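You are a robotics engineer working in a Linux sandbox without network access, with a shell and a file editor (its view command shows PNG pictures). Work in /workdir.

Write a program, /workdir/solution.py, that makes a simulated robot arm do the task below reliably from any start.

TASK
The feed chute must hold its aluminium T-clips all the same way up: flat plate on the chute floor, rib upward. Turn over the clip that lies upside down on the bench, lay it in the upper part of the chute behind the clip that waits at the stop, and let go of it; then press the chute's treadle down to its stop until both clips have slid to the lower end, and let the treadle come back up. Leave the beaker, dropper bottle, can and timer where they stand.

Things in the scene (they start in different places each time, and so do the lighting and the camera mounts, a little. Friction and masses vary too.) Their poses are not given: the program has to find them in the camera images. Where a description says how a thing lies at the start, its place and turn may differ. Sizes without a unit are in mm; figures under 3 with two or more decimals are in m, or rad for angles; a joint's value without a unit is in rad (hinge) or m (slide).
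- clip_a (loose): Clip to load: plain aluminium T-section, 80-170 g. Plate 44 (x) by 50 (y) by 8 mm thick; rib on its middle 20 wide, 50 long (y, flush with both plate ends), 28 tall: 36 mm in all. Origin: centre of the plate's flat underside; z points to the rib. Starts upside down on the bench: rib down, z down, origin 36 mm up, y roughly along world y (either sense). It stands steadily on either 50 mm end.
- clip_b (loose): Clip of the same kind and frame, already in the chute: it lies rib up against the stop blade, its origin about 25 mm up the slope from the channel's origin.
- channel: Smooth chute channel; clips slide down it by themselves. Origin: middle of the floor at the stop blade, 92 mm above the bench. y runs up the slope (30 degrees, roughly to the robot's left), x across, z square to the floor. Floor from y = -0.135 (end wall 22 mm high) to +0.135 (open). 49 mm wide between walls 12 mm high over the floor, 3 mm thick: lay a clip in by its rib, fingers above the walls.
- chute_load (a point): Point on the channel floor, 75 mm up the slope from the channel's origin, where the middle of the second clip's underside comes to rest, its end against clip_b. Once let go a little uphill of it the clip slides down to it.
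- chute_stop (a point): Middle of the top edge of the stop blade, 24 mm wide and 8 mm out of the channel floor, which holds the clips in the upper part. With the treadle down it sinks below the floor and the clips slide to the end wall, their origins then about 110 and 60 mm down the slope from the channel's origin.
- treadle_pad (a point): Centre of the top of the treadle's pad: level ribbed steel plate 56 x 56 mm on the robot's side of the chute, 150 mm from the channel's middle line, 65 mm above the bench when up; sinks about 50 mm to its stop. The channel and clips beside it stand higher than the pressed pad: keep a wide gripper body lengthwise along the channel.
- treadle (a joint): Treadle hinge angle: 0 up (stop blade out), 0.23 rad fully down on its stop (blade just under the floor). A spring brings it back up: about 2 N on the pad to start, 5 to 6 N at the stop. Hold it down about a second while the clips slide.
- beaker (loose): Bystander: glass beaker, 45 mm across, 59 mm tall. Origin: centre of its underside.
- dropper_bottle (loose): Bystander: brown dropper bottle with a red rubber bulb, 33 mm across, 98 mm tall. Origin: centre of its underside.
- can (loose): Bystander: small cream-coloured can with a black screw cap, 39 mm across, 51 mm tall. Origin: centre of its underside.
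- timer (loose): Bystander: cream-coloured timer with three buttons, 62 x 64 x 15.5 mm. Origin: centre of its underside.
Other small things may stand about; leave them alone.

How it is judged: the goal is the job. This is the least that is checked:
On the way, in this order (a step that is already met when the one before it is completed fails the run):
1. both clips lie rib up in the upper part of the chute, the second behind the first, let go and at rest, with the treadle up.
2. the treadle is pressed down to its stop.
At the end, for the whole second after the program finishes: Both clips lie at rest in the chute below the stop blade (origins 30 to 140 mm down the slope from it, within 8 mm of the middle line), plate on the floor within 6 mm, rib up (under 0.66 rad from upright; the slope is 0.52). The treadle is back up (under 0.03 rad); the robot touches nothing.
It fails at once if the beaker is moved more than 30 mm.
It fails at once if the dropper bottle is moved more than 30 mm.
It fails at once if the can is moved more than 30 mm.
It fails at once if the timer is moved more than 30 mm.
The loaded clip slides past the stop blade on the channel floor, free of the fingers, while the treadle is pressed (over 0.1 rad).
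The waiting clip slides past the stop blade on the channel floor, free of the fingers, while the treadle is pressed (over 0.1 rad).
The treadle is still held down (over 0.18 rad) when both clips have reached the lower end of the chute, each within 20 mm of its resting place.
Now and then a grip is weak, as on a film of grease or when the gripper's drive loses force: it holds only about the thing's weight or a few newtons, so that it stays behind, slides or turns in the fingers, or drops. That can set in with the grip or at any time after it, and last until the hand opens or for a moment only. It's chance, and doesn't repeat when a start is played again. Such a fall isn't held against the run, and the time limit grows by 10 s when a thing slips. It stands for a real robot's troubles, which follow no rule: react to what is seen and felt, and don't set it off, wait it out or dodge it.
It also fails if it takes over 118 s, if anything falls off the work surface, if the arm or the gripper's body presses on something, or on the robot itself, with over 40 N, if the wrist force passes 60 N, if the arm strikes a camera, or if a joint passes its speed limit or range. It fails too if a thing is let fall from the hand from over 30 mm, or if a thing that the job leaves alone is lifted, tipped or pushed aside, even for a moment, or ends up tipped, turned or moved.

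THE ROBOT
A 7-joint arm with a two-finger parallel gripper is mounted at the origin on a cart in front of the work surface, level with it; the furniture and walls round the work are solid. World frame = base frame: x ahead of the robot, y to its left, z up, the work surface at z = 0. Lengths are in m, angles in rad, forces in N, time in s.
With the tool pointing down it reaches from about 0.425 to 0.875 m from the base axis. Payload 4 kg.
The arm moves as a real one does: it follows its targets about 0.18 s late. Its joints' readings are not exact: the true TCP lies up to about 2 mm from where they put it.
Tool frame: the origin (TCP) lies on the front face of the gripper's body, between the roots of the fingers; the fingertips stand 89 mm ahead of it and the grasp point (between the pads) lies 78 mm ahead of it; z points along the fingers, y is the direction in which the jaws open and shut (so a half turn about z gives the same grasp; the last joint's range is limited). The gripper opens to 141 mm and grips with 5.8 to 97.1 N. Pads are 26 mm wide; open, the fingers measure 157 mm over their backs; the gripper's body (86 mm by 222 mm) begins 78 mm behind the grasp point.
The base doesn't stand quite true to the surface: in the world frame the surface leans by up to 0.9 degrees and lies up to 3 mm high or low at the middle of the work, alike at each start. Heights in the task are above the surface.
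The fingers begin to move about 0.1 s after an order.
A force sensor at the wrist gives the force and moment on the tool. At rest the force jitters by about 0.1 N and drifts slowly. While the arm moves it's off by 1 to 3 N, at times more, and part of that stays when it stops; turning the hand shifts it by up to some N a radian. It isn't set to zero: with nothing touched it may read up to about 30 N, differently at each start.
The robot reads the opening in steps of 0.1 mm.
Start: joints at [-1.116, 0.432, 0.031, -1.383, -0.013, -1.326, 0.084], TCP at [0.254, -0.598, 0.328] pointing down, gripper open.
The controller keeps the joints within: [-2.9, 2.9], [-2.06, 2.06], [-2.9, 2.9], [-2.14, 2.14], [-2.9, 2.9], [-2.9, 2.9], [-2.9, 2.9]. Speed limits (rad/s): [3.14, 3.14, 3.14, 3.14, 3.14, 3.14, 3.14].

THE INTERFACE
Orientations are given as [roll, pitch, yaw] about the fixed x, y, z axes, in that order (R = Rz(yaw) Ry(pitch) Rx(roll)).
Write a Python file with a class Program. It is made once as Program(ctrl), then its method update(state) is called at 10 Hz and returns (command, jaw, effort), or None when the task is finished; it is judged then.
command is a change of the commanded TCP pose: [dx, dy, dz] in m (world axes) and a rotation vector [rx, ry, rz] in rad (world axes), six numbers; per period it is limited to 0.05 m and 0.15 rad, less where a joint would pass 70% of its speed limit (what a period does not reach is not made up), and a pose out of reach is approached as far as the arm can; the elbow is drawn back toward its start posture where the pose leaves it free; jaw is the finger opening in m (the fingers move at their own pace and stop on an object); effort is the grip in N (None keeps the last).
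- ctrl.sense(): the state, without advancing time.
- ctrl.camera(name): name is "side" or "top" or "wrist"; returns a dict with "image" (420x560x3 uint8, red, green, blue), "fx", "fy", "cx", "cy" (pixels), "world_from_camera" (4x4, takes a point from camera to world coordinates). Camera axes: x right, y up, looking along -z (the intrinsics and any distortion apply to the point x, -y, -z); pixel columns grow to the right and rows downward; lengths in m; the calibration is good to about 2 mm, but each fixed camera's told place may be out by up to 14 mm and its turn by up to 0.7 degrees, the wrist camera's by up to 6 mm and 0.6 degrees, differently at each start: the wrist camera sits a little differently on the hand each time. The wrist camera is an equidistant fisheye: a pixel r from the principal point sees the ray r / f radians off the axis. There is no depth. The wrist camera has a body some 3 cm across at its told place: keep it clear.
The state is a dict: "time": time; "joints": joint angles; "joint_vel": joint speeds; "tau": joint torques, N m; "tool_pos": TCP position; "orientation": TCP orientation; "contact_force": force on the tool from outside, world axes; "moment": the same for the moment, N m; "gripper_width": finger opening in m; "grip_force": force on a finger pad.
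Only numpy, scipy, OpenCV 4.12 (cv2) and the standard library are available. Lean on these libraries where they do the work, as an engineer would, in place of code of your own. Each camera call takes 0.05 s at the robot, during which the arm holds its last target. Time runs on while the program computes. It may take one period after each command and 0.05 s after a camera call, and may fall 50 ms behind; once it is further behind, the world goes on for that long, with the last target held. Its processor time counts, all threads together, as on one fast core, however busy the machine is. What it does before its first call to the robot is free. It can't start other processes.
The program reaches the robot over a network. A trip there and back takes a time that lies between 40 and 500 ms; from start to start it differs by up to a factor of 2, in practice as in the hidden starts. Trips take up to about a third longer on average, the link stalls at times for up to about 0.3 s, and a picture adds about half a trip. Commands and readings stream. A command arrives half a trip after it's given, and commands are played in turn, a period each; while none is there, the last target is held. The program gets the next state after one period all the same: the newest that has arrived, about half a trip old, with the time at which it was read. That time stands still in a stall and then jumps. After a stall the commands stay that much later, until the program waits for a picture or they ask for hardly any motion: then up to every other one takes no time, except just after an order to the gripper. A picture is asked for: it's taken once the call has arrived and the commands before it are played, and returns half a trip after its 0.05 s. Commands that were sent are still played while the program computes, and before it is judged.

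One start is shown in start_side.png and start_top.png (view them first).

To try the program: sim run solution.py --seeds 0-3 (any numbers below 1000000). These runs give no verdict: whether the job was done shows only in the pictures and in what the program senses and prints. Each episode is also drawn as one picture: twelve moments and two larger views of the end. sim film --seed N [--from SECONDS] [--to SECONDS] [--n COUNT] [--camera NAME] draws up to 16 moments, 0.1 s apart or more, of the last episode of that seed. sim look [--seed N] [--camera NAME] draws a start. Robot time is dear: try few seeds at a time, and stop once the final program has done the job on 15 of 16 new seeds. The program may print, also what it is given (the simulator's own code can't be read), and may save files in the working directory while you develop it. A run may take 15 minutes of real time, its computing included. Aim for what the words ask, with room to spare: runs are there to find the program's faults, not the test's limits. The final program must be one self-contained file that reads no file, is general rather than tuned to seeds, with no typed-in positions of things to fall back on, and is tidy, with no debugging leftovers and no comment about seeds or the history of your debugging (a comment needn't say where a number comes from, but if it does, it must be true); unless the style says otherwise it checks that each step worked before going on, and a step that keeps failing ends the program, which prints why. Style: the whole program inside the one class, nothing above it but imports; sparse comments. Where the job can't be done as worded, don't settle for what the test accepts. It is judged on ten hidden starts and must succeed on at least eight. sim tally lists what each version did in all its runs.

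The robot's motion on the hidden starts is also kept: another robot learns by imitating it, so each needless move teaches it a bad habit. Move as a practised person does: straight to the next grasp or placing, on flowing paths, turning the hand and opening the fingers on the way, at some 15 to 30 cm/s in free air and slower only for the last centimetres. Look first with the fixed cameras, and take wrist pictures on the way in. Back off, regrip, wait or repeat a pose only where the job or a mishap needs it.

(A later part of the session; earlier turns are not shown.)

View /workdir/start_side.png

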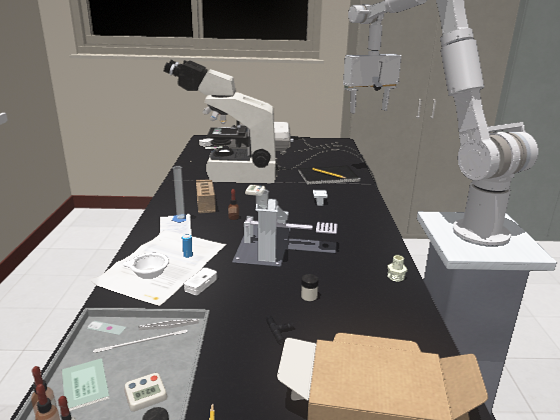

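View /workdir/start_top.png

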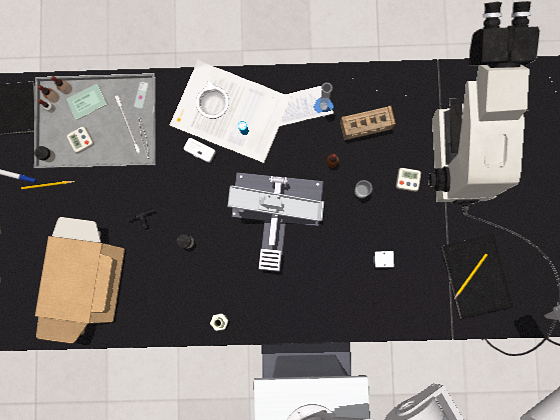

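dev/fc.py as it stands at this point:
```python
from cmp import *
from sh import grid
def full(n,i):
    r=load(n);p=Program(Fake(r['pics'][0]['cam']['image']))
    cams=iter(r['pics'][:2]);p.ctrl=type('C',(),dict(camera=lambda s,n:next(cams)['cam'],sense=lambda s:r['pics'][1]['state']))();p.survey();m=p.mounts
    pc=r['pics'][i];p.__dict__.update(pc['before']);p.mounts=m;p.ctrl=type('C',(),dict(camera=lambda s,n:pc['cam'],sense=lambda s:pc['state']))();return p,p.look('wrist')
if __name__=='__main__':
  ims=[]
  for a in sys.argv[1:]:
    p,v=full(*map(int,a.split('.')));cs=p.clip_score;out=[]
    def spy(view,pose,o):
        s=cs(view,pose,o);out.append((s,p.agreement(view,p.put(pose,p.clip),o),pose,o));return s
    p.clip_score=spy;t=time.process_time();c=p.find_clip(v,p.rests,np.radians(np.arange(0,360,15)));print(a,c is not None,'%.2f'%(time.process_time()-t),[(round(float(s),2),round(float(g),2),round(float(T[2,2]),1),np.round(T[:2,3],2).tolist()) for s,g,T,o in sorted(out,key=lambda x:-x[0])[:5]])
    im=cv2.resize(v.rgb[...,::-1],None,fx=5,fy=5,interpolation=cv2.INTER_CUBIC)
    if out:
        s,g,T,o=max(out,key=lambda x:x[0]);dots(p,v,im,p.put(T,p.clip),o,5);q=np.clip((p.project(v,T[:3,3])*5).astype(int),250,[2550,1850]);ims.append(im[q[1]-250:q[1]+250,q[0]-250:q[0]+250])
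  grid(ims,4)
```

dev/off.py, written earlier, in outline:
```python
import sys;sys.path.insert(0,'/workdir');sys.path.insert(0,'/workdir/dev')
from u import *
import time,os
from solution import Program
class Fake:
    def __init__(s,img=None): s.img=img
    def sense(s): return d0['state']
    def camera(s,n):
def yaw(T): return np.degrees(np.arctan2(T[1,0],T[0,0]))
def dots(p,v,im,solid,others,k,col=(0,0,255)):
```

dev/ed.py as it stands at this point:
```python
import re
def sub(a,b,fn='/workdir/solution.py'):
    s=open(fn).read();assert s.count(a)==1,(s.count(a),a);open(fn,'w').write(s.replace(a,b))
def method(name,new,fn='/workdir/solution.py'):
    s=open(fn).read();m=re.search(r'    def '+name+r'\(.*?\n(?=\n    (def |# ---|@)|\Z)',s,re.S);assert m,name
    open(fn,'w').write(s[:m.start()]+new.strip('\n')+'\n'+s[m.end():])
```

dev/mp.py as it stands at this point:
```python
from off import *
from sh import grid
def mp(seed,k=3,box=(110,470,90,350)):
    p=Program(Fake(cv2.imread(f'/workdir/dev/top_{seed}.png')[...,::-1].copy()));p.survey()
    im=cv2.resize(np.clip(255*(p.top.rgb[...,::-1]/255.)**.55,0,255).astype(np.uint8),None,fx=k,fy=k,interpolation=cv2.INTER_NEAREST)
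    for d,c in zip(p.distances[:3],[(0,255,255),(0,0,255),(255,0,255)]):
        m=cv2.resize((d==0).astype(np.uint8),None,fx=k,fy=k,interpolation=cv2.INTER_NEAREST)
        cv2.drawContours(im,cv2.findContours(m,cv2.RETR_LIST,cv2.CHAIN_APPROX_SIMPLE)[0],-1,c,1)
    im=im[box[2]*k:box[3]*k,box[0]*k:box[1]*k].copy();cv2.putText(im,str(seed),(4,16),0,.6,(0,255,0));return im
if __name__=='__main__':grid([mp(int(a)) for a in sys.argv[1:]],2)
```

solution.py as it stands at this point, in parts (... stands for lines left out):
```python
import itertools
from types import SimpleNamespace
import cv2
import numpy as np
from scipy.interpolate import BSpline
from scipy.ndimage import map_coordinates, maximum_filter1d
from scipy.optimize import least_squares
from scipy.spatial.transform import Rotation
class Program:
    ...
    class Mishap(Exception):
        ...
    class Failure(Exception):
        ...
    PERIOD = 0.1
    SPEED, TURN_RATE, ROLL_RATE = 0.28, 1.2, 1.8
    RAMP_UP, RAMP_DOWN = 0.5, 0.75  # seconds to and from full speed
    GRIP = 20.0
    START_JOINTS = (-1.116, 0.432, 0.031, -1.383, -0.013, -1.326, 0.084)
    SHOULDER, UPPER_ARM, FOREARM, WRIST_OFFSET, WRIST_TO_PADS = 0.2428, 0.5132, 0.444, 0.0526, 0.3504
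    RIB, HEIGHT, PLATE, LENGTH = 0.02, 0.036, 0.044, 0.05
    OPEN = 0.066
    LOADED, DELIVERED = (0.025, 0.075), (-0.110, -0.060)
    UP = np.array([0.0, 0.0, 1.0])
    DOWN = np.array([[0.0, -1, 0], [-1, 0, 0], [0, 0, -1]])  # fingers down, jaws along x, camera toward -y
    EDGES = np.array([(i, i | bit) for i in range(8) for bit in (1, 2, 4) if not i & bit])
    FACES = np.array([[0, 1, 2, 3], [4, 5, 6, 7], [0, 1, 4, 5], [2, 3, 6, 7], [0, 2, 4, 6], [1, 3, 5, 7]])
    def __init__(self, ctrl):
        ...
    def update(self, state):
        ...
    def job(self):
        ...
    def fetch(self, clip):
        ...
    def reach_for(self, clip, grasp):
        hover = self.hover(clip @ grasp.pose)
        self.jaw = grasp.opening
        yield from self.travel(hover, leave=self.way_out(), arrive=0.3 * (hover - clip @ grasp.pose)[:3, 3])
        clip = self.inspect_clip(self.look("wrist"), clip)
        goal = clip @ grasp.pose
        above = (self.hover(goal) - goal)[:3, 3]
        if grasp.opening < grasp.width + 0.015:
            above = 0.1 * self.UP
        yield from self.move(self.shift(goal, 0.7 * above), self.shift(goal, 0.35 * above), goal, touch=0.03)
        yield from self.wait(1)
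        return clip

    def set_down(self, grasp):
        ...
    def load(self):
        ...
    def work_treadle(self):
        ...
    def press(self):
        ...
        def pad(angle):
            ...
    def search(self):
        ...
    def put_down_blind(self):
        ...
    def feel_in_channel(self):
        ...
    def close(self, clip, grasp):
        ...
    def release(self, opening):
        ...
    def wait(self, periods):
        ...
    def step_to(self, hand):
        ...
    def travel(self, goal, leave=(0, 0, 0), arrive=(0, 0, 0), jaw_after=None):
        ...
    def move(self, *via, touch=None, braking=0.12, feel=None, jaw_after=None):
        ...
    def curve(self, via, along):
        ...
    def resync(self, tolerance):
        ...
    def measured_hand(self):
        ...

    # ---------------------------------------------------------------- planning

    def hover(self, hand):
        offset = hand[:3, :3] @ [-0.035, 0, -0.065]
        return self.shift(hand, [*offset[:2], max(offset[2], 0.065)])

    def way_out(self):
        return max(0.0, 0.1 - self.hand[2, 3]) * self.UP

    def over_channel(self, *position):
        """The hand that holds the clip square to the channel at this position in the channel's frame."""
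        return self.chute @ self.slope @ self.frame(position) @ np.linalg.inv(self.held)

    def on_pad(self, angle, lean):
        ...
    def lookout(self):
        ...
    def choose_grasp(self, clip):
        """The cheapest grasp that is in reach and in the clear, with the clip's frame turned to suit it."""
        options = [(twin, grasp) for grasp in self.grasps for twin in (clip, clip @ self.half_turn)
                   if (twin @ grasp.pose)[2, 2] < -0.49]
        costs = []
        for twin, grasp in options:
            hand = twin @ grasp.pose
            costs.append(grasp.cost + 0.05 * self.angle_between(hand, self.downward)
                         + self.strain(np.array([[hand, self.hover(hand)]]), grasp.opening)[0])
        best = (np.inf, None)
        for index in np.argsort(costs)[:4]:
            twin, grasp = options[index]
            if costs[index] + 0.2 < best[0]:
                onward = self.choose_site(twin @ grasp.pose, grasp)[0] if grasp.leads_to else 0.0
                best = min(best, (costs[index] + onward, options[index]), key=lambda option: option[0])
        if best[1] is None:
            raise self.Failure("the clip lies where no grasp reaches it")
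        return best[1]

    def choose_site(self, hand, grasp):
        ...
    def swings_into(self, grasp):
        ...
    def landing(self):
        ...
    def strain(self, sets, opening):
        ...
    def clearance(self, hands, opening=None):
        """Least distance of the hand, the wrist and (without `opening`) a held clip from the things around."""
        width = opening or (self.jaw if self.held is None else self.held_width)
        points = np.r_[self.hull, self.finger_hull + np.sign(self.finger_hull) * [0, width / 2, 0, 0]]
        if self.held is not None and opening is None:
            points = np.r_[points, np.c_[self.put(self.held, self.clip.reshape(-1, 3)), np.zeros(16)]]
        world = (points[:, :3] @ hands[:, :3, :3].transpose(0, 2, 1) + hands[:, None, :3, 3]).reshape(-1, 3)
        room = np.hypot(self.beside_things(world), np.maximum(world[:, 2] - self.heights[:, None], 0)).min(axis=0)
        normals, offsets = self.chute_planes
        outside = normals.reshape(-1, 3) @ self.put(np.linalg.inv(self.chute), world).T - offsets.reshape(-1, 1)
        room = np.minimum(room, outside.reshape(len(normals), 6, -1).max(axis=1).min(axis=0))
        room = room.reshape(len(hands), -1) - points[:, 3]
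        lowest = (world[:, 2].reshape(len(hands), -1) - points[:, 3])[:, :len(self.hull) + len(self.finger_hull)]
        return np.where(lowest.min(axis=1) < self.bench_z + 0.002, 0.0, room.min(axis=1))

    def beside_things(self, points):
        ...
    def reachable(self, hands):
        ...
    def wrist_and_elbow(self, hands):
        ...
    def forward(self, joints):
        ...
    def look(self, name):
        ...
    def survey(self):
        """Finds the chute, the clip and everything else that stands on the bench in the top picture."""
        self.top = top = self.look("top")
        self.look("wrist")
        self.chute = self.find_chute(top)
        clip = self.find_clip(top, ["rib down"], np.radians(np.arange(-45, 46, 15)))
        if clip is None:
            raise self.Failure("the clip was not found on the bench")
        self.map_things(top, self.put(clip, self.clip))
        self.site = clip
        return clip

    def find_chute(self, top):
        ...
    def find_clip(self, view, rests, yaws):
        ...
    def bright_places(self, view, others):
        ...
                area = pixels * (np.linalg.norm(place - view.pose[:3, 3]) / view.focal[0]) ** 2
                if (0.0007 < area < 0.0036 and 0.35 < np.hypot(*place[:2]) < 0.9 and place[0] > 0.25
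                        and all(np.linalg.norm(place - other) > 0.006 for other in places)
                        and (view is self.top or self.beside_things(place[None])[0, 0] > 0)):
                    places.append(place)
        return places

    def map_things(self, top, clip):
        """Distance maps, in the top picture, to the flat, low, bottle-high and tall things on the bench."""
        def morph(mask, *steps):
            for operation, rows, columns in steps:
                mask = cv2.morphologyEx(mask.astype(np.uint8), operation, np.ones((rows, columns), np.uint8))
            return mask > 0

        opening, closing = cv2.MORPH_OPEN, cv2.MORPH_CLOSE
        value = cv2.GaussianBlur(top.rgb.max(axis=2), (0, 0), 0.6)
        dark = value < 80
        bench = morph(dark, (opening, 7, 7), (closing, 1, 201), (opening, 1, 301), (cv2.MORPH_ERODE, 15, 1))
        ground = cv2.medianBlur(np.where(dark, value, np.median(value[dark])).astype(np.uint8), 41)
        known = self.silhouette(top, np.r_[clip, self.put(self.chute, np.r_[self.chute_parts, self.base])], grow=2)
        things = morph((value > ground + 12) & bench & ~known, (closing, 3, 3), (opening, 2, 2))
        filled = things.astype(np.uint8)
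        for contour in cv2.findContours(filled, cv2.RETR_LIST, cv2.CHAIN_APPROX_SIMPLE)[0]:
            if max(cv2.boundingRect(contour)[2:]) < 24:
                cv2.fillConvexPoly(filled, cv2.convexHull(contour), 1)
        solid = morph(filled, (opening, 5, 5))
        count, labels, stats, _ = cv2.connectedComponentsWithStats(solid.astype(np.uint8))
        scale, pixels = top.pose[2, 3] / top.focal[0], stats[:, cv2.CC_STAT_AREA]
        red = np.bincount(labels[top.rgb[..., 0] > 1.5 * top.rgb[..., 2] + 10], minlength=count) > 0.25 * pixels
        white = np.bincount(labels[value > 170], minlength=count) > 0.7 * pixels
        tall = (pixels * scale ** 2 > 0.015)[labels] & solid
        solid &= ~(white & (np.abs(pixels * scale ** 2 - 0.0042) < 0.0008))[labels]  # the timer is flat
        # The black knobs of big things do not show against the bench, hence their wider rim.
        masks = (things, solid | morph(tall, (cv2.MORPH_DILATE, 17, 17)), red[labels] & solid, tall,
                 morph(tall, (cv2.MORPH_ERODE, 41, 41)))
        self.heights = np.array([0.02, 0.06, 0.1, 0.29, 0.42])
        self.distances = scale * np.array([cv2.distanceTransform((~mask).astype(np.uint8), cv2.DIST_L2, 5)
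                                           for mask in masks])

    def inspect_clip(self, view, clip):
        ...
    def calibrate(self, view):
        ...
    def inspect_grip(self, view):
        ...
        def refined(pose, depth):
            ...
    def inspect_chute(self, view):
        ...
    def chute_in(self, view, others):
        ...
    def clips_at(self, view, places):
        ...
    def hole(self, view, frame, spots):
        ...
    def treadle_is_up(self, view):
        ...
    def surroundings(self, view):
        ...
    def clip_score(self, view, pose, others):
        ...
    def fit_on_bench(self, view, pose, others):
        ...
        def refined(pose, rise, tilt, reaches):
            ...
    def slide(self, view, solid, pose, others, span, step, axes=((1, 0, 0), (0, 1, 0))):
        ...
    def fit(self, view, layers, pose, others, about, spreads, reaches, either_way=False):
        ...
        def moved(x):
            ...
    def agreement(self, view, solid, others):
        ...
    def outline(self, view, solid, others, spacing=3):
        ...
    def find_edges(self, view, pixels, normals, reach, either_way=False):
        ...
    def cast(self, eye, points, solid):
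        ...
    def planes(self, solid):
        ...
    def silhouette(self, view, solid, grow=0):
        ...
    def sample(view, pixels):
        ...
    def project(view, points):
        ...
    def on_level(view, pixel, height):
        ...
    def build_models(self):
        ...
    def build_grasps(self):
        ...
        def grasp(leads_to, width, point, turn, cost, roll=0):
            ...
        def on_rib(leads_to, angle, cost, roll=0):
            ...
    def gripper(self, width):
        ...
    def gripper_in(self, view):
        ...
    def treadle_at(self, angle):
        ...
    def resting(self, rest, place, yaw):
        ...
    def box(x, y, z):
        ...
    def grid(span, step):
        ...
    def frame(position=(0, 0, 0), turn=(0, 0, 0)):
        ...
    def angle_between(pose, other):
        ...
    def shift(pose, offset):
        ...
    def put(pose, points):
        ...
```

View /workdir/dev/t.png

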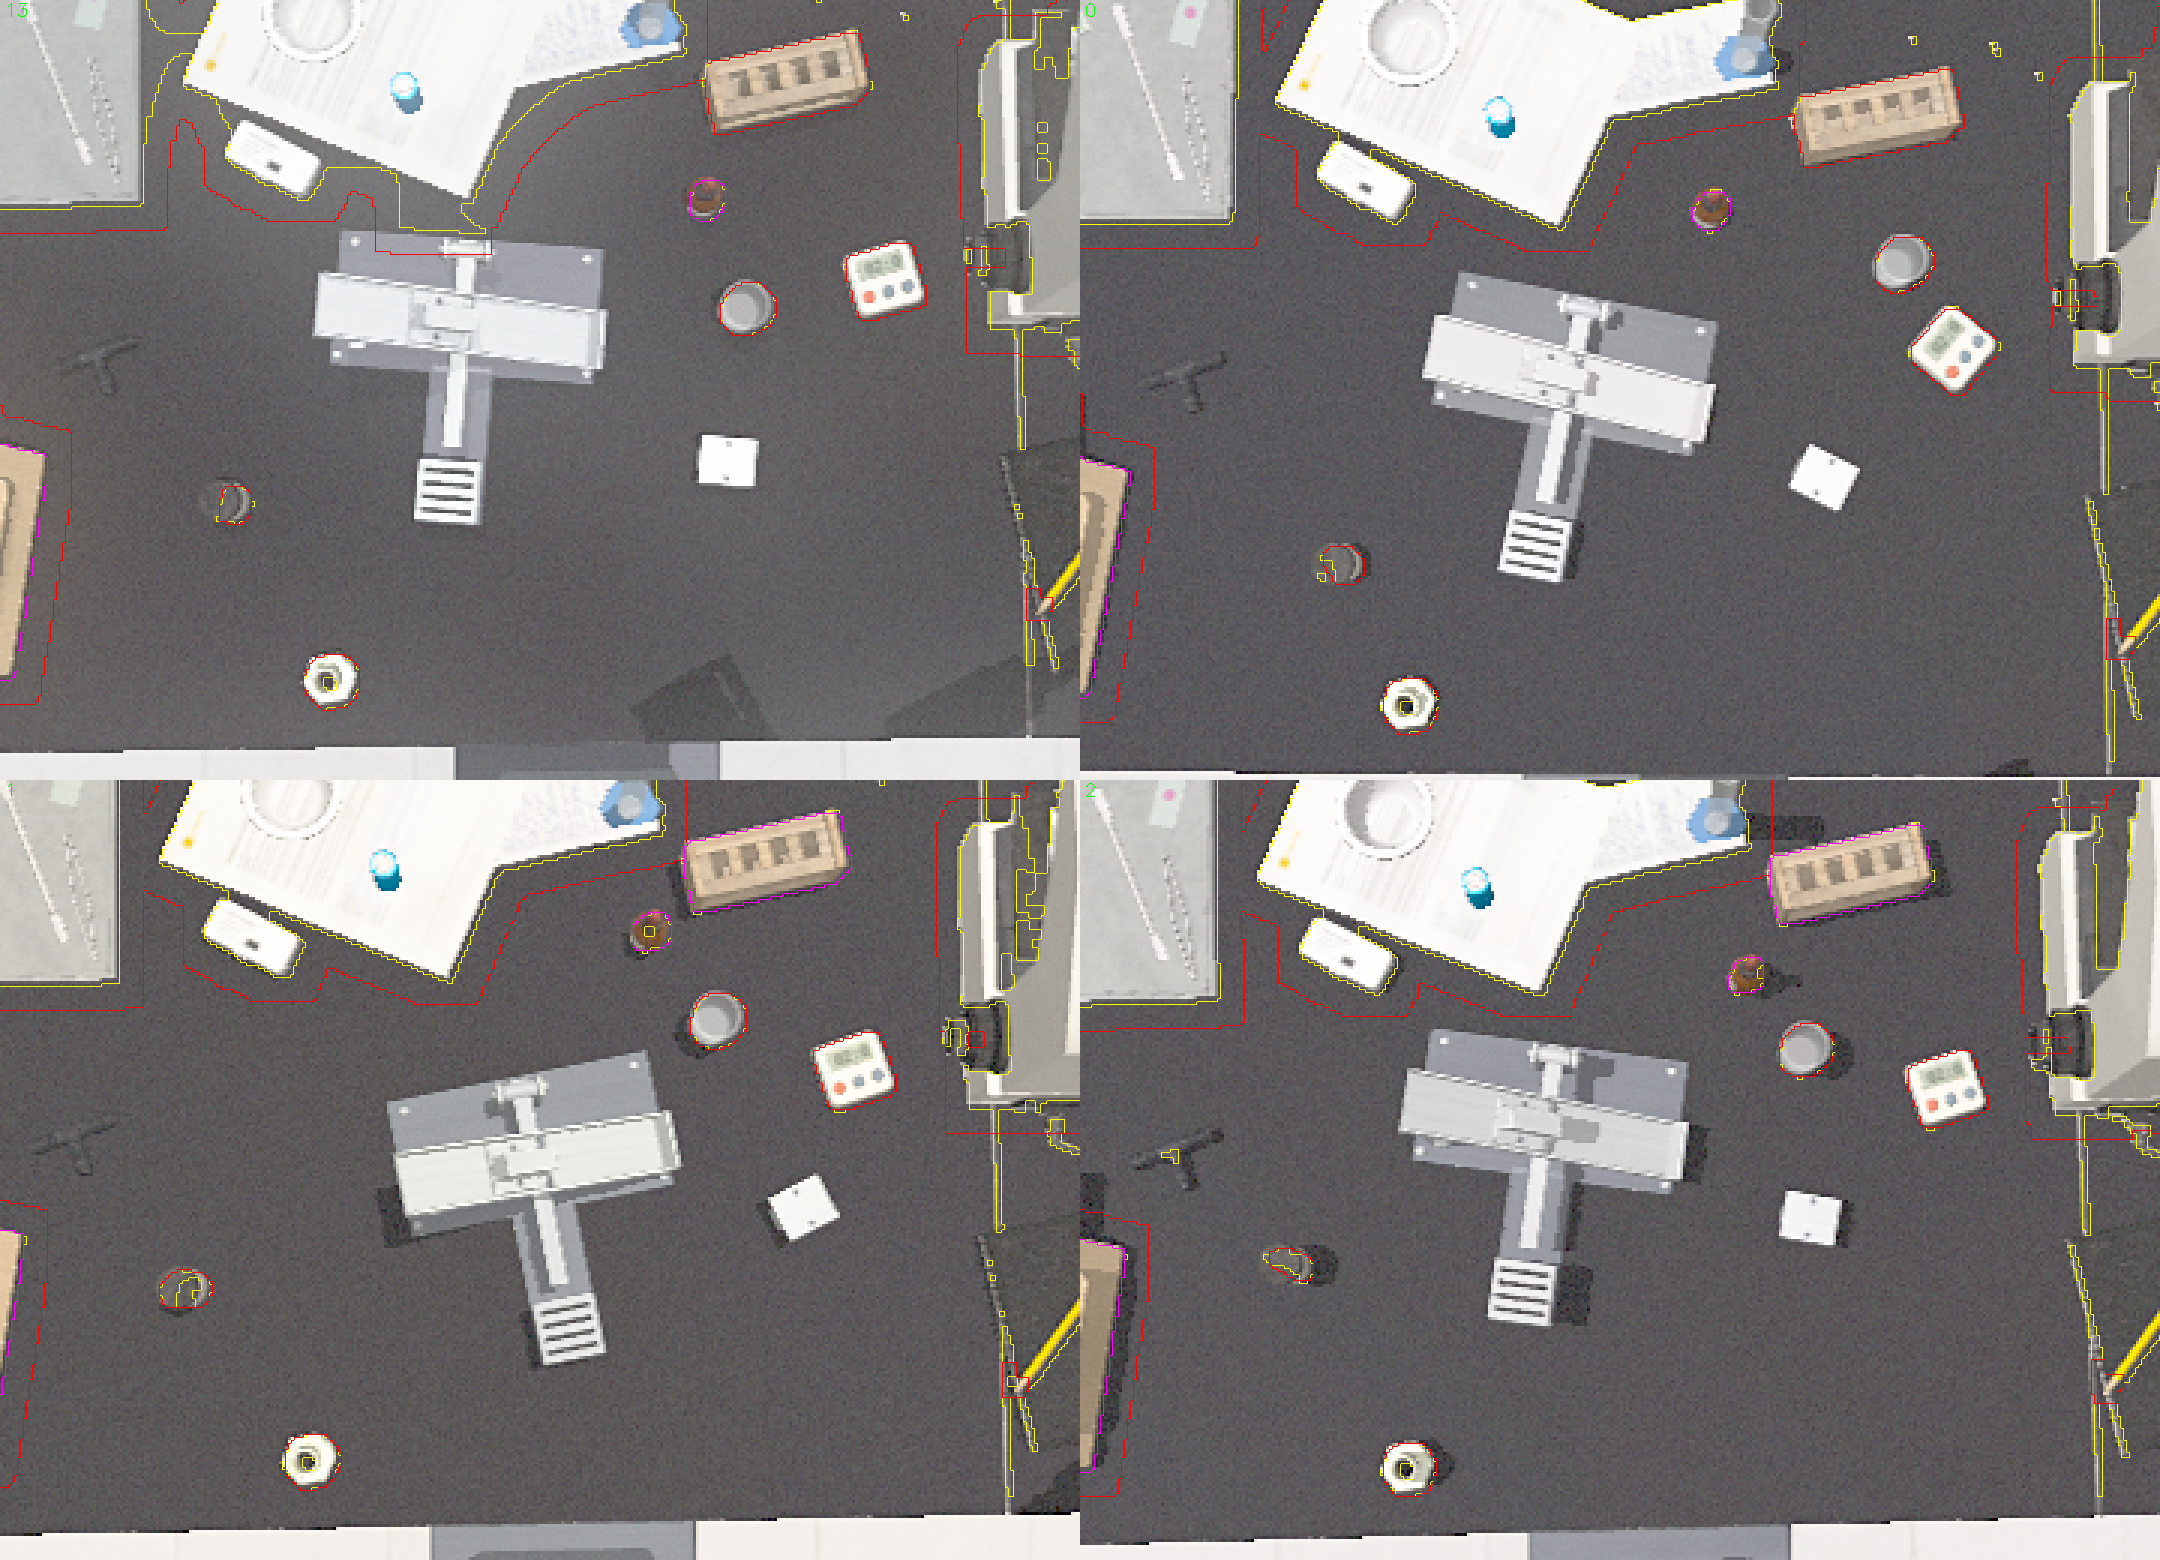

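```bash
cd /workdir/dev && export OMP_NUM_THREADS=1; cat > t4.py <<'EOF'
from fc import *
r=load(16);p,v=full(16,11)
print('top_error',p.top_error)
for i in range(284,296):
    h=r['log'][i]['hand'];print(i,h[:3,3],p.clearance(h[None],.066))
k=4;im=cv2.resize(np.clip(255*(p.top.rgb[...,::-1]/255.)**.55,0,255).astype(np.uint8),None,fx=k,fy=k,interpolation=cv2.INTER_NEAREST)
for d,c in zip(p.distances[:2],[(0,255,255),(0,0,255)]):
    m=cv2.resize((d==0).astype(np.uint8),None,fx=k,fy=k,interpolation=cv2.INTER_NEAREST)
    cv2.drawContours(im,cv2.findContours(m,cv2.RETR_LIST,cv2.CHAIN_APPROX_SIMPLE)[0],-1,c,1)
for i in range(288,294):
  h=r['log'][i]['hand'];pts=p.finger_hull+np.sign(p.finger_hull)*[0,.033,0,0];w=p.put(h,pts[:,:3]);w=w[w[:,2]<.06]
  for q in p.project(p.top,w*[1,1,0]-p.top_error):cv2.circle(im,tuple((q*k).astype(int)),2,(0,255,0),-1)
cv2.imwrite('t.png',im[150*k:330*k,130*k:330*k])
# timer rule
EOF
python3 t4.py
```

View /workdir/dev/t.png

```text
top_error [-0.0152 -0.0078 -0.    ]
284 [0.4538 0.3054 0.0918] [0.0208]
285 [0.4545 0.3045 0.0896] [0.0186]
286 [0.456  0.3031 0.0866] [0.0156]
287 [0.4597 0.2997 0.0791] [0.0081]
288 [0.4642 0.2954 0.0693] [0.]
289 [0.4678 0.2918 0.0602] [0.0028]
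290 [0.4708 0.2886 0.0521] [0.0062]
291 [0.4735 0.2858 0.045 ] [0.0102]
292 [0.4757 0.2834 0.0389] [0.0142]
293 [0.4776 0.2814 0.0339] [0.0159]
294 [0.4736 0.2888 0.0629] [0.0102]
295 [0.4736 0.2888 0.0629] [0.0102]
```

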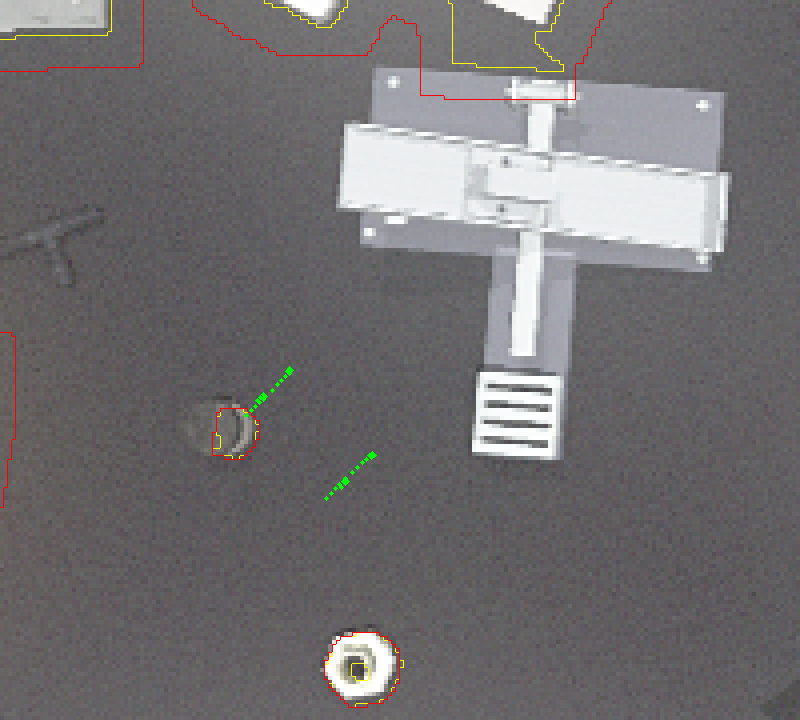

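```bash
cd /workdir/dev && export OMP_NUM_THREADS=1; cat > t5.py <<'EOF'
from off import *
import solution,inspect,textwrap
src=textwrap.dedent(inspect.getsource(Program.map_things)).replace("    tall = ","    self.dbg=(labels,stats,scale,value,ground,red,white,_)\n    tall = ")
ns=dict(vars(solution));exec(src,ns);Program.map_things=ns['map_things']
for seed in list(range(0,72,4))+[13]:
    p=Program(Fake(cv2.imread(f'/workdir/dev/top_{seed}.png')[...,::-1].copy()));p.survey()
    labels,stats,scale,value,ground,red,white,cen=p.dbg;out=[]
    for k in range(1,len(stats)):
        w=p.on_level(p.top,cen[k],0)
        if .3<w[0]<.8 and -.3<w[1]<.45 and stats[k,4]<900:
            m=labels==k;out.append('(%.2f %.2f) A%.4f d%3d w%.2f%s'%(w[0],w[1],stats[k,4]*scale**2,(value[m].astype(float)-ground[m]).mean(),(value[m]>170).mean(),'R' if red[k] else ''))
    print(seed,' | '.join(out))
EOF
python3 t5.py
```

```text
0 (0.78 -0.03) A0.0011 d 28 w0.00R | (0.73 -0.21) A0.0024 d 72 w0.06 | (0.65 -0.26) A0.0044 d149 w0.68 | (0.45 0.32) A0.0012 d 17 w0.00 | (0.31 0.25) A0.0024 d121 w0.56
4 (0.72 -0.17) A0.0023 d 65 w0.01 | (0.67 -0.26) A0.0043 d153 w0.75 | (0.48 0.40) A0.0014 d 13 w0.00
8 (0.78 -0.01) A0.0011 d 26 w0.00R | (0.74 -0.19) A0.0023 d 66 w0.01 | (0.64 -0.23) A0.0042 d154 w0.72 | (0.50 0.38) A0.0014 d 16 w0.00 | (0.31 0.27) A0.0022 d117 w0.53
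12 (0.79 -0.04) A0.0009 d 23 w0.00R | (0.71 -0.13) A0.0022 d 66 w0.02 | (0.67 -0.26) A0.0042 d152 w0.72
16 (0.70 -0.24) A0.0042 d152 w0.74 | (0.70 -0.16) A0.0022 d 67 w0.01 | (0.56 0.39) A0.0009 d 14 w0.00 | (0.33 0.25) A0.0021 d118 w0.54
20 (0.79 -0.08) A0.0010 d 29 w0.00R | (0.75 -0.15) A0.0023 d 68 w0.06 | (0.71 -0.23) A0.0043 d125 w0.60 | (0.48 0.35) A0.0011 d 35 w0.03 | (0.46 0.43) A0.0008 d 12 w0.00 | (0.38 0.36) A0.0013 d 13 w0.00 | (0.32 0.27) A0.0023 d118 w0.51
24 (0.74 -0.20) A0.0023 d 59 w0.01 | (0.70 -0.28) A0.0042 d156 w0.80 | (0.58 -0.00) A0.0012 d 15 w0.00 | (0.55 0.39) A0.0010 d 13 w0.00 | (0.34 0.25) A0.0023 d103 w0.52
28 (0.77 -0.13) A0.0023 d 67 w0.02 | (0.68 -0.26) A0.0043 d153 w0.73 | (0.48 0.39) A0.0010 d 17 w0.00
32 (0.73 -0.10) A0.0022 d 65 w0.01 | (0.70 -0.22) A0.0042 d153 w0.78 | (0.51 0.40) A0.0009 d 14 w0.00 | (0.32 0.28) A0.0023 d113 w0.53
36 (0.76 -0.09) A0.0009 d 22 w0.00R | (0.69 -0.25) A0.0043 d145 w0.71 | (0.70 -0.17) A0.0023 d 61 w0.01 | (0.58 0.44) A0.0011 d 16 w0.00 | (0.31 0.25) A0.0023 d112 w0.53
40 (0.75 -0.04) A0.0009 d 17 w0.00R | (0.71 -0.21) A0.0023 d 61 w0.00 | (0.46 0.32) A0.0011 d 15 w0.00 | (0.32 0.26) A0.0023 d111 w0.52
44 (0.75 -0.16) A0.0023 d 73 w0.08 | (0.70 -0.29) A0.0043 d152 w0.69 | (0.45 0.41) A0.0012 d 24 w0.00 | (0.32 0.25) A0.0023 d126 w0.61
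48 (0.74 -0.16) A0.0023 d 68 w0.02 | (0.71 -0.24) A0.0042 d150 w0.68 | (0.42 0.39) A0.0011 d 17 w0.00 | (0.31 0.25) A0.0022 d123 w0.58
52 (0.69 -0.28) A0.0043 d145 w0.64 | (0.69 -0.16) A0.0022 d 84 w0.08 | (0.50 0.38) A0.0011 d 21 w0.00 | (0.32 0.27) A0.0022 d115 w0.51
56 (0.80 -0.06) A0.0010 d 23 w0.00R | (0.74 -0.17) A0.0023 d 74 w0.06 | (0.70 -0.25) A0.0042 d152 w0.69 | (0.51 0.37) A0.0013 d 16 w0.00 | (0.32 0.27) A0.0022 d125 w0.61
60 (0.77 -0.12) A0.0010 d 25 w0.00R | (0.68 -0.20) A0.0023 d 68 w0.01 | (0.48 0.38) A0.0009 d 15 w0.00 | (0.33 0.26) A0.0023 d107 w0.51
64 (0.75 -0.05) A0.0011 d 24 w0.01R | (0.67 -0.19) A0.0023 d 68 w0.03 | (0.46 0.39) A0.0015 d 15 w0.00 | (0.30 0.25) A0.0023 d116 w0.55
68 (0.76 -0.01) A0.0009 d 22 w0.00R | (0.68 -0.16) A0.0022 d 67 w0.04 | (0.67 -0.26) A0.0043 d138 w0.64 | (0.51 0.35) A0.0012 d 14 w0.00 | (0.31 0.28) A0.0023 d113 w0.59
13 (0.79 -0.10) A0.0011 d 20 w0.00R | (0.71 -0.27) A0.0044 d141 w0.66 | (0.69 -0.14) A0.0022 d 67 w0.03 | (0.50 0.35) A0.0010 d 17 w0.00 | (0.34 0.25) A0.0023 d117 w0.54
```

```bash
cd /workdir && export OMP_NUM_THREADS=1; cp solution.py dev/before_e15.py; (cd dev; python3 dry.py 0 72 > dry_before.txt) ; cat > dev/e15.py <<'EOF'
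from ed import *
sub('''        above = (self.hover(goal) - goal)[:3, 3]
        if grasp.opening < grasp.width + 0.015:
            above = 0.1 * self.UP
''','''        above = self.way_in(goal, grasp)[1]
''')
sub('''    def way_out(self):
''','''    def way_in(self, goal, grasp):
        """The cost of the better way down to a grasp, plumb or on the slant, and the offset it starts from."""
        hover = self.hover(goal)
        offsets = [0.1 * self.UP] + [(hover - goal)[:3, 3]] * (grasp.opening > grasp.width + 0.015)
        ways = np.array([[hover] + [self.shift(goal, share * offset) for share in (0, 0.2, 0.4, 0.6)]
                         for offset in offsets])
        costs = self.strain(ways, grasp.opening) - 0.1 * np.arange(len(offsets))
        return costs.min(), offsets[np.argmin(costs)]

    def way_out(self):
''')
sub('''        costs = []
        for twin, grasp in options:
            hand = twin @ grasp.pose
            costs.append(grasp.cost + 0.05 * self.angle_between(hand, self.downward)
                         + self.strain(np.array([[hand, self.hover(hand)]]), grasp.opening)[0])
''','''        costs = [grasp.cost + 0.05 * self.angle_between(twin @ grasp.pose, self.downward)
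                 + self.way_in(twin @ grasp.pose, grasp)[0] for twin, grasp in options]
''')
sub('''        white = np.bincount(labels[value > 170], minlength=count) > 0.7 * pixels
''','''        white = np.bincount(labels[value > 170], minlength=count) > 0.5 * pixels
        faint = np.bincount(labels[value < ground + 30], minlength=count) > 0.5 * pixels
''')
sub('''        # The black knobs of big things do not show against the bench, hence their wider rim.
        masks = (things, solid | morph(tall, (cv2.MORPH_DILATE, 17, 17)), red[labels] & solid, tall,
                 morph(tall, (cv2.MORPH_ERODE, 41, 41)))
''','''        # The can's black cap and the black knobs of big things hardly show against the bench, hence wider rims.
        rims = morph((faint & ~red)[labels] & solid, (growing, 7, 7)) | morph(tall, (growing, 17, 17))
        masks = (things, solid | rims, red[labels] & solid, tall, morph(tall, (cv2.MORPH_ERODE, 41, 41)))
''')
sub('''        opening, closing = cv2.MORPH_OPEN, cv2.MORPH_CLOSE
''','''        opening, closing, growing = cv2.MORPH_OPEN, cv2.MORPH_CLOSE, cv2.MORPH_DILATE
''')
EOF
cd dev; python3 e15.py; python3 dry.py 0 72 > dry.txt; paste -d'\n' dry_before.txt dry.txt | cut -c1-150 | awk 'NR%2{a=$0;next}{split(a,x,"elbow");split($0,y,"elbow"); if(x[1]!=y[1])print a"\n"$0"\n"}' | head -120; python3 mp.py 12 24 20 13
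```

View /workdir/dev/t.png

```text
0 grasps [5, 0] site yaw  -15 T 18.9 elbow 2.02 bend 0.73..1.37 roll 0.09..2.61 droll 0.18 room 0.019 lean 0.02 cpu 0.07 
0 grasps [5, 0] site yaw    0 T 19.0 elbow 2.03 bend 0.70..1.37 roll 0.09..2.63 droll 0.18 room 0.033 lean 0.02 cpu 0.10 

2 grasps [6, 0] site yaw    0 T 19.4 elbow 1.97 bend 0.74..1.40 roll 0.09..2.67 droll 0.17 room 0.027 lean 0.00 cpu 0.11 
2 grasps [5, 0] site yaw    0 T 19.1 elbow 1.96 bend 0.74..1.42 roll 0.09..2.59 droll 0.18 room 0.036 lean 0.00 cpu 0.07 

14 grasps [5, 0] site yaw  -29 T 20.7 elbow 2.02 bend 0.72..1.32 roll -0.74..2.63 droll 0.17 room 0.017 lean 0.00 cpu 0.41 
14 grasps [5, 0] site yaw  119 T 20.0 elbow 2.07 bend 0.43..1.53 roll -2.31..1.87 droll 0.18 room 0.017 lean 0.00 cpu 0.29 

18 grasps [10, 5, 0] site yaw    0 T 22.7 elbow 2.03 bend 0.75..1.36 roll 0.09..2.60 droll 0.18 room 0.030 lean 0.06 cpu 0.14 
18 grasps [9, 0] site yaw  -30 T 21.9 elbow 2.03 bend 0.57..1.66 roll -1.53..2.67 droll 0.18 room 0.030 lean 0.06 cpu 0.08 

19 grasps [8, 0] site yaw  -15 T 19.6 elbow 1.88 bend 0.78..1.54 roll 0.09..2.70 droll 0.17 room 0.028 lean 0.00 cpu 0.06 
19 grasps [8, 0] site yaw    0 T 19.5 elbow 1.87 bend 0.78..1.50 roll 0.09..2.67 droll 0.18 room 0.029 lean 0.00 cpu 0.06 

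26 grasps [8, 0] site yaw  134 T 20.5 elbow 2.03 bend 0.70..1.45 roll -2.66..2.11 droll 0.18 room 0.026 lean 0.12 cpu 0.40 
26 grasps [8, 0] site yaw  -45 T 19.7 elbow 2.03 bend 0.82..1.56 roll 0.09..2.65 droll 0.18 room 0.030 lean 0.12 cpu 0.38 

29 grasps [5, 0] site yaw  -30 T 19.2 elbow 2.04 bend 0.74..1.46 roll 0.08..2.66 droll 0.17 room 0.030 lean 0.14 cpu 0.25 
29 grasps [5, 0] site yaw  -15 T 19.2 elbow 2.04 bend 0.76..1.46 roll 0.08..2.59 droll 0.17 room 0.033 lean 0.14 cpu 0.29 

33 grasps [5, 0] site yaw  -14 T 19.0 elbow 2.03 bend 0.76..1.46 roll 0.09..2.61 droll 0.17 room 0.035 lean 0.10 cpu 0.16 
33 grasps [5, 0] site yaw  -45 T 19.1 elbow 2.03 bend 0.71..1.46 roll 0.09..2.67 droll 0.18 room 0.029 lean 0.10 cpu 0.26 

45 grasps [10, 5, 0] site yaw  -30 T 22.8 elbow 2.03 bend 0.72..1.39 roll -0.01..2.63 droll 0.17 room 0.028 lean 0.08 cpu 0.18 
45 grasps [9, 0] site yaw  120 T 20.1 elbow 2.03 bend 0.71..1.57 roll -2.68..1.94 droll 0.18 room 0.025 lean 0.08 cpu 0.36 

47 grasps [8, 0] site yaw  -30 T 20.0 elbow 1.92 bend 0.76..1.64 roll 0.08..2.68 droll 0.17 room 0.029 lean 0.00 cpu 0.34 
47 grasps [8, 0] site yaw  -30 T 19.9 elbow 1.92 bend 0.76..1.64 roll 0.08..2.63 droll 0.18 room 0.030 lean 0.00 cpu 0.36 

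50 grasps [5, 0] site yaw  -29 T 19.0 elbow 2.02 bend 0.77..1.38 roll 0.09..2.62 droll 0.18 room 0.038 lean 0.08 cpu 0.06 
50 grasps [5, 0] site yaw  -15 T 19.0 elbow 2.04 bend 0.70..1.38 roll 0.09..2.62 droll 0.18 room 0.046 lean 0.08 cpu 0.06 

54 grasps [5, 0] site yaw  -30 T 18.9 elbow 2.03 bend 0.73..1.50 roll 0.09..2.68 droll 0.18 room 0.034 lean 0.04 cpu 0.07 
54 grasps [5, 0] site yaw    0 T 18.9 elbow 2.06 bend 0.73..1.50 roll 0.09..2.60 droll 0.18 room 0.028 lean 0.04 cpu 0.07 

55 grasps [10, 5, 0] site yaw    0 T 22.9 elbow 2.04 bend 0.74..1.45 roll 0.09..2.63 droll 0.18 room 0.047 lean 0.00 cpu 0.08 
55 grasps [9, 0] site yaw  -30 T 20.0 elbow 1.94 bend 0.75..1.56 roll 0.09..2.69 droll 0.18 room 0.027 lean 0.00 cpu 0.16 

56 grasps [5, 0] site yaw  -29 T 21.0 elbow 2.01 bend 0.73..1.32 roll -0.83..2.56 droll 0.18 room 0.015 lean 0.00 cpu 0.17 
56 grasps [5, 0] site yaw  -45 T 21.5 elbow 2.01 bend 0.73..1.37 roll -0.83..2.57 droll 0.18 room 0.017 lean 0.00 cpu 0.14 

60 grasps [5, 0] site yaw  -45 T 18.9 elbow 2.03 bend 0.73..1.42 roll 0.09..2.68 droll 0.18 room 0.025 lean 0.00 cpu 0.05 
60 grasps [6, 0] site yaw  -29 T 19.0 elbow 2.04 bend 0.74..1.35 roll 0.09..2.70 droll 0.17 room 0.030 lean 0.00 cpu 0.05 

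61 grasps [5, 0] site yaw  -30 T 18.7 elbow 2.03 bend 0.74..1.53 roll 0.09..2.66 droll 0.18 room 0.023 lean 0.08 cpu 0.04 
61 grasps [5, 0] site yaw  -15 T 18.7 elbow 2.03 bend 0.76..1.53 roll 0.09..2.60 droll 0.17 room 0.023 lean 0.08 cpu 0.06 

65 grasps [5, 0] site yaw  -15 T 19.1 elbow 2.02 bend 0.71..1.48 roll 0.09..2.66 droll 0.17 room 0.026 lean 0.00 cpu 0.12 
65 grasps [5, 0] site yaw    0 T 19.2 elbow 2.02 bend 0.71..1.48 roll 0.09..2.61 droll 0.18 room 0.032 lean 0.00 cpu 0.08 

66 grasps [8, 0] site yaw  -29 T 20.0 elbow 1.95 bend 0.75..1.43 roll 0.09..2.69 droll 0.18 room 0.029 lean 0.00 cpu 0.41 
66 grasps [8, 0] site yaw  -45 T 19.8 elbow 1.95 bend 0.75..1.66 roll 0.09..2.64 droll 0.18 room 0.033 lean 0.00 cpu 0.30 

70 grasps [10, 5, 0] site yaw  -30 T 22.4 elbow 2.03 bend 0.74..1.40 roll 0.09..2.66 droll 0.18 room 0.032 lean 0.10 cpu 0.08 
70 grasps [10, 5, 0] site yaw  -30 T 22.6 elbow 2.03 bend 0.71..1.41 roll 0.09..2.64 droll 0.17 room 0.035 lean 0.10 cpu 0.08
```

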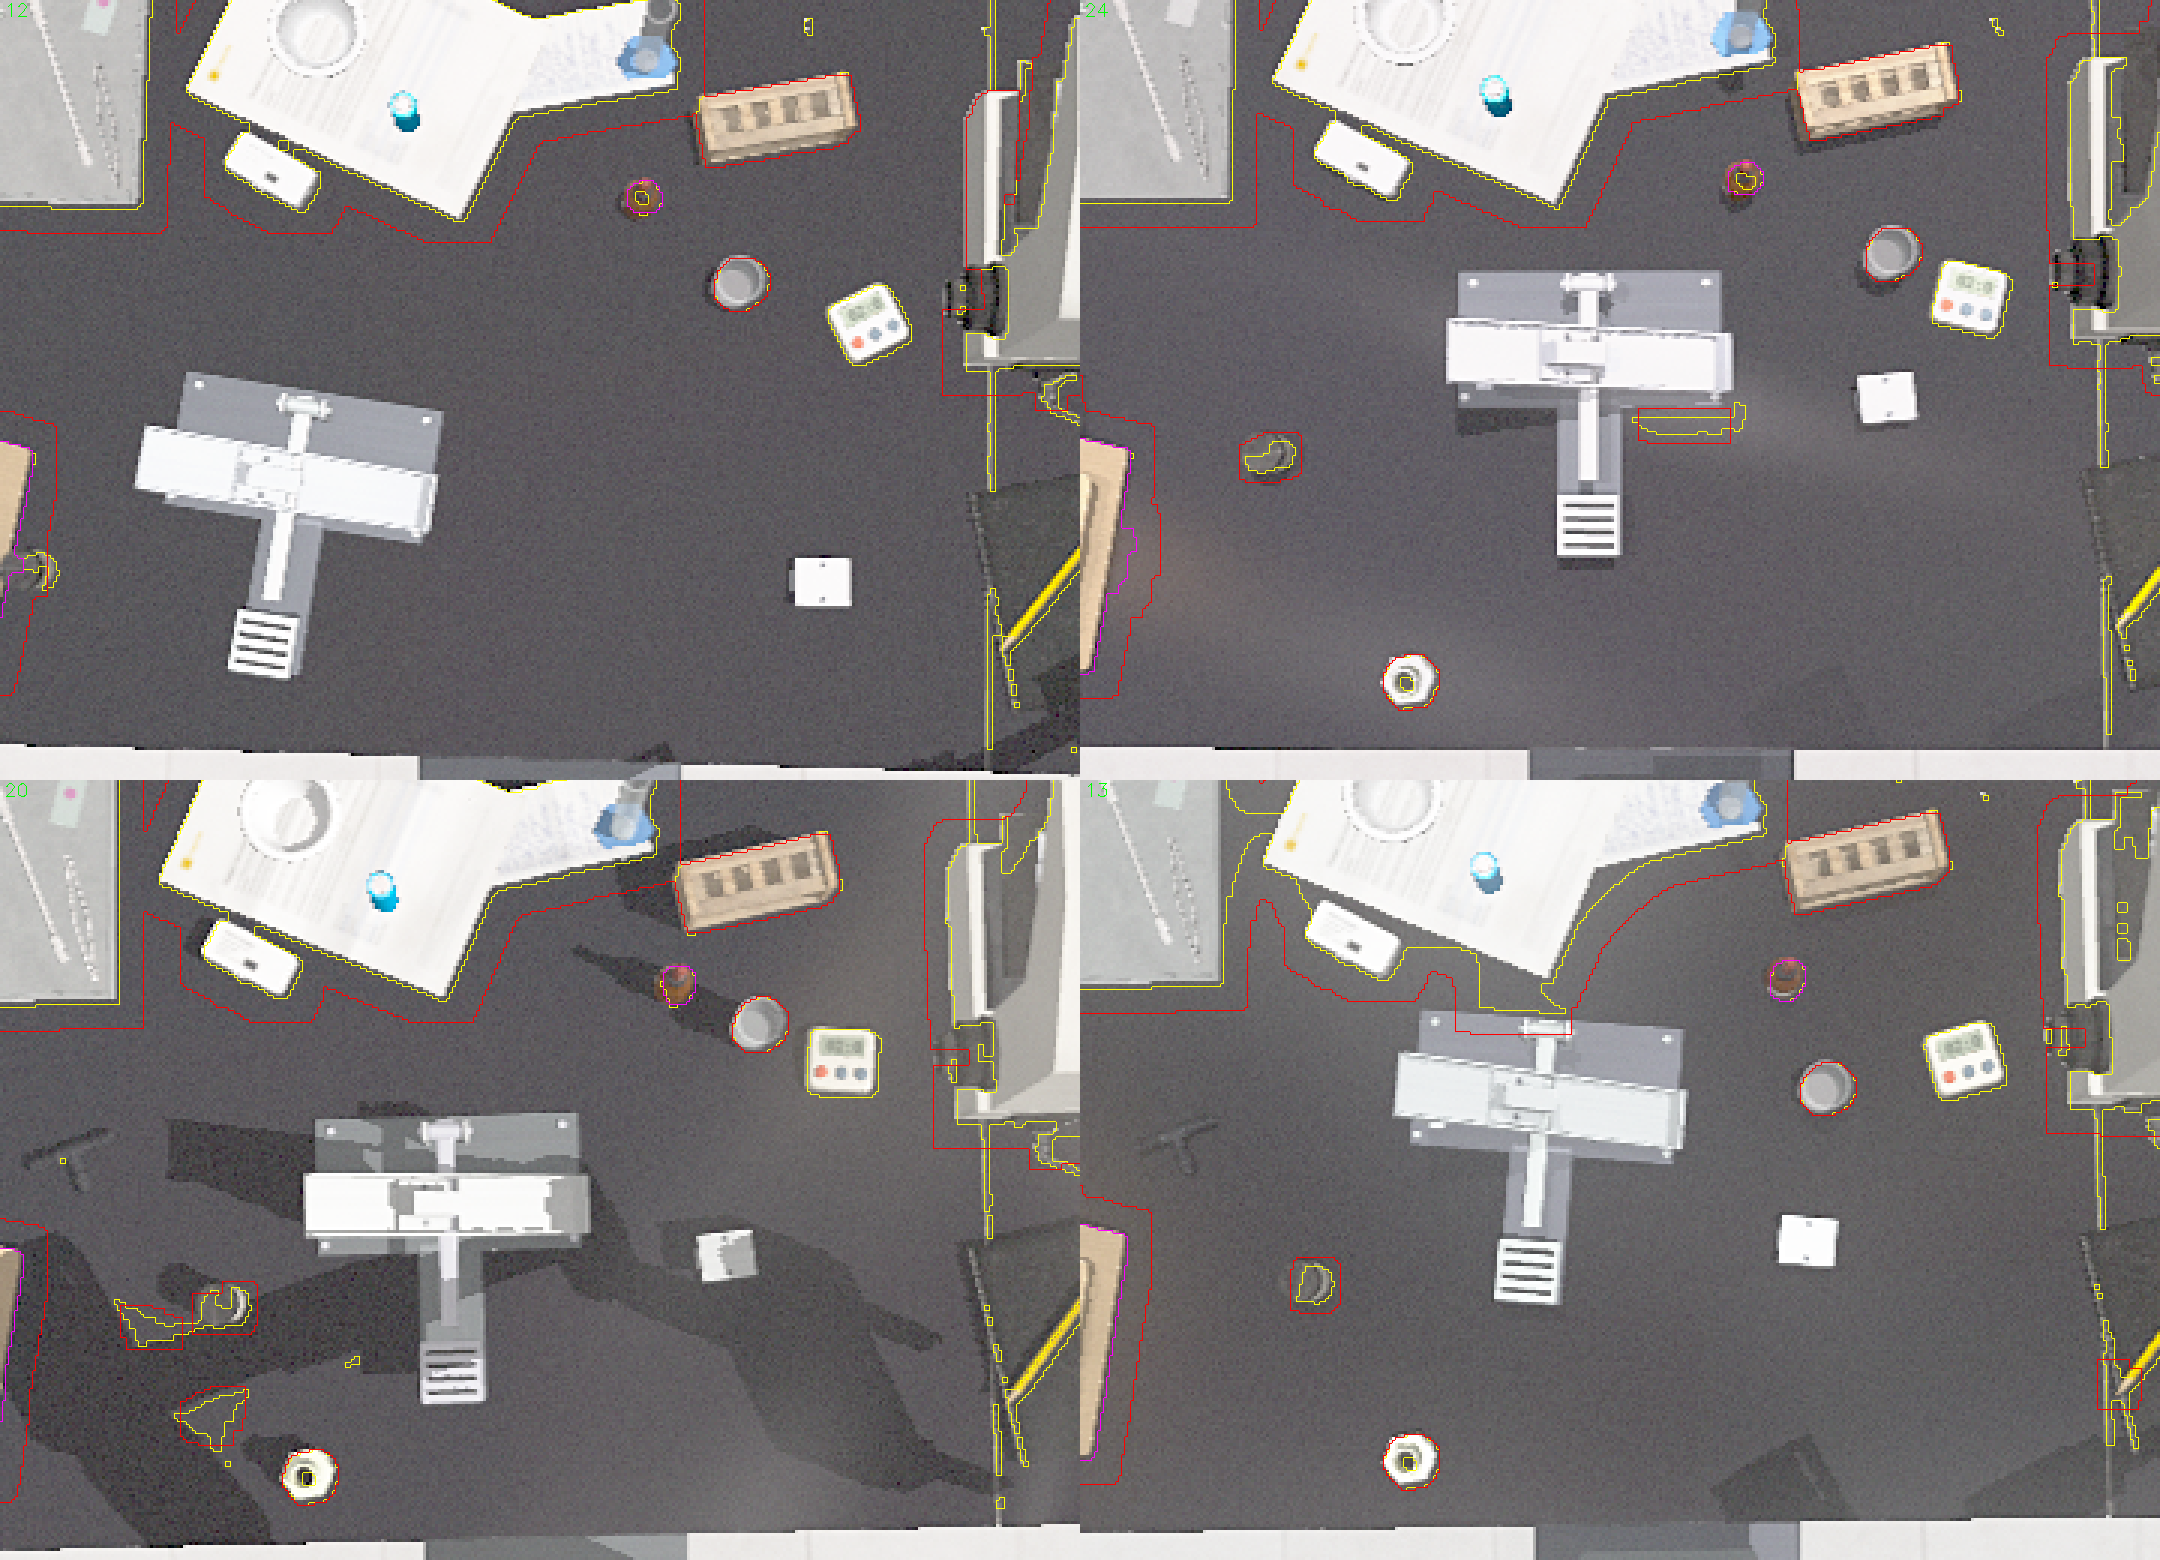

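```bash
cd /workdir/dev && export OMP_NUM_THREADS=1; cat > e16.py <<'EOF'
from ed import *
method('way_in','''
    def way_in(self, goal, grasp):
        """The cost of the better way down to a grasp, plumb or on the slant, and the offset it starts from."""
        hover, roomy = self.hover(goal), grasp.opening > grasp.width + 0.015
        offsets = (0.1 * self.UP, (hover - goal)[:3, 3])
        ways = np.array([[hover] + [self.shift(goal, share * offset) for share in (0, 0.2, 0.4, 0.6)]
                         for offset in offsets])
        costs = self.strain(ways, grasp.opening) + [0.1, 0 if roomy else np.inf]
        return costs.min(), offsets[np.argmin(costs)]
''')
sub('''        room = np.hypot(self.beside_things(world), np.maximum(world[:, 2] - self.heights[:, None], 0)).min(axis=0)
''','''        over = np.maximum(world[:, 2] - self.bench_z - self.heights[:, None], 0)
        room = np.hypot(self.beside_things(world), over).min(axis=0)
''')
EOF
python3 e16.py; python3 dry.py 0 72 > dry.txt; awk '{for(i=1;i<=NF;i++) if($i=="room") print $(i+1), $0}' dry.txt | sort -n | head -8; grep -c . dry.txt; grep -v 'cpu [0-9.]* $' dry.txt; cut -d']' -f1 dry.txt | cut -d'[' -f2 | sort | uniq -c
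cat > t6.py <<'EOF'
from fc import *
p,v=full(16,10);t=time.process_time();c=p.find_clip(v,p.rests,np.radians(np.arange(0,360,15)));t1=time.process_time()
c,g=p.choose_grasp(c);print('cpu',t1-t,time.process_time()-t1,[i for i,x in enumerate(p.grasps) if x is g],g.leads_to,g.opening)
goal=c@g.pose;cost,off=p.way_in(goal,g);print(cost,off,p.clearance(np.array([p.shift(goal,s*off) for s in np.linspace(0,1,11)]),g.opening))
p=Program(Fake(cv2.imread('top_3.png')[...,::-1].copy()));t=time.process_time();c=p.survey();t1=time.process_time();p.choose_grasp(c);print(t1-t,time.process_time()-t1)
EOF
python3 t6.py; cat cov.py | head -30
```

```text
0.011 67 grasps [5, 0] site yaw  -15 T 18.9 elbow 2.03 bend 0.78..1.43 roll 0.09..2.57 droll 0.18 room 0.011 lean 0.12 cpu 0.33 
0.014 44 grasps [5, 0] site yaw  -29 T 19.5 elbow 2.04 bend 0.79..1.68 roll 0.09..2.57 droll 0.18 room 0.014 lean 0.08 cpu 0.12 
0.016 7 grasps [6, 0] site yaw    0 T 19.5 elbow 1.99 bend 0.75..1.48 roll 0.09..2.68 droll 0.18 room 0.016 lean 0.00 cpu 0.08 
0.017 14 grasps [5, 0] site yaw  119 T 20.0 elbow 2.07 bend 0.43..1.53 roll -2.31..1.87 droll 0.18 room 0.017 lean 0.00 cpu 0.23 
0.017 38 grasps [8, 0] site yaw  -45 T 19.2 elbow 2.02 bend 0.72..1.58 roll 0.09..2.70 droll 0.17 room 0.017 lean 0.00 cpu 0.11 
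0.017 56 grasps [5, 0] site yaw  -45 T 21.5 elbow 2.01 bend 0.73..1.37 roll -0.83..2.57 droll 0.18 room 0.017 lean 0.00 cpu 0.12 
0.020 24 grasps [5, 0] site yaw  -30 T 21.1 elbow 2.05 bend 0.71..1.32 roll -0.78..2.59 droll 0.18 room 0.020 lean 0.00 cpu 0.17 
0.020 71 grasps [6, 0] site yaw  -14 T 19.6 elbow 2.04 bend 0.71..1.57 roll 0.09..2.69 droll 0.17 room 0.020 lean 0.00 cpu 0.08 
72
      3 10, 5, 0
     47 5, 0
      9 6, 0
      1 7, 0
      6 8, 0
      6 9, 0
cpu 0.49525761300000015 1.0026478829999999 [20] rib down 0.066
0.907295926296649 [ 0.036  -0.0379  0.065 ] [0.0062 0.0102 0.0142 0.0198 0.0261 0.03   0.0261 0.0222 0.0183 0.0144 0.0104]
0.8252715989999997 0.13228510999999976
from off import *
from collections import Counter
rng=np.random.default_rng(0);res=Counter();tot=Counter();tm=[]
for seed in (0,3,7,11,13,14):
    p=Program(Fake(cv2.imread(f'/workdir/dev/top_{seed}.png')[...,::-1].copy()));p.state=d0['state'];p.survey()
    for k in range(48):
        rest=list(p.rests)[k%4];x=rng.uniform(-.17,-.07);y=rng.choice([-1,1])*rng.uniform(.055,.17);pl=p.put(p.chute,np.array([x,y,0]))
        if p.beside_things(pl[None])[1,0]<.035:continue
        key=(rest,'up' if y>0 else 'down');tot[key]+=1;t=time.process_time()
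        try:p.choose_grasp(p.resting(rest,pl[:2],rng.uniform(0,6.28)));res[key]+=1
        except p.Failure:pass
        tm.append(time.process_time()-t)
print({k:f'{res[k]}/{tot[k]}' for k in sorted(tot)},sum(res.values())/sum(tot.values()),max(tm))
```

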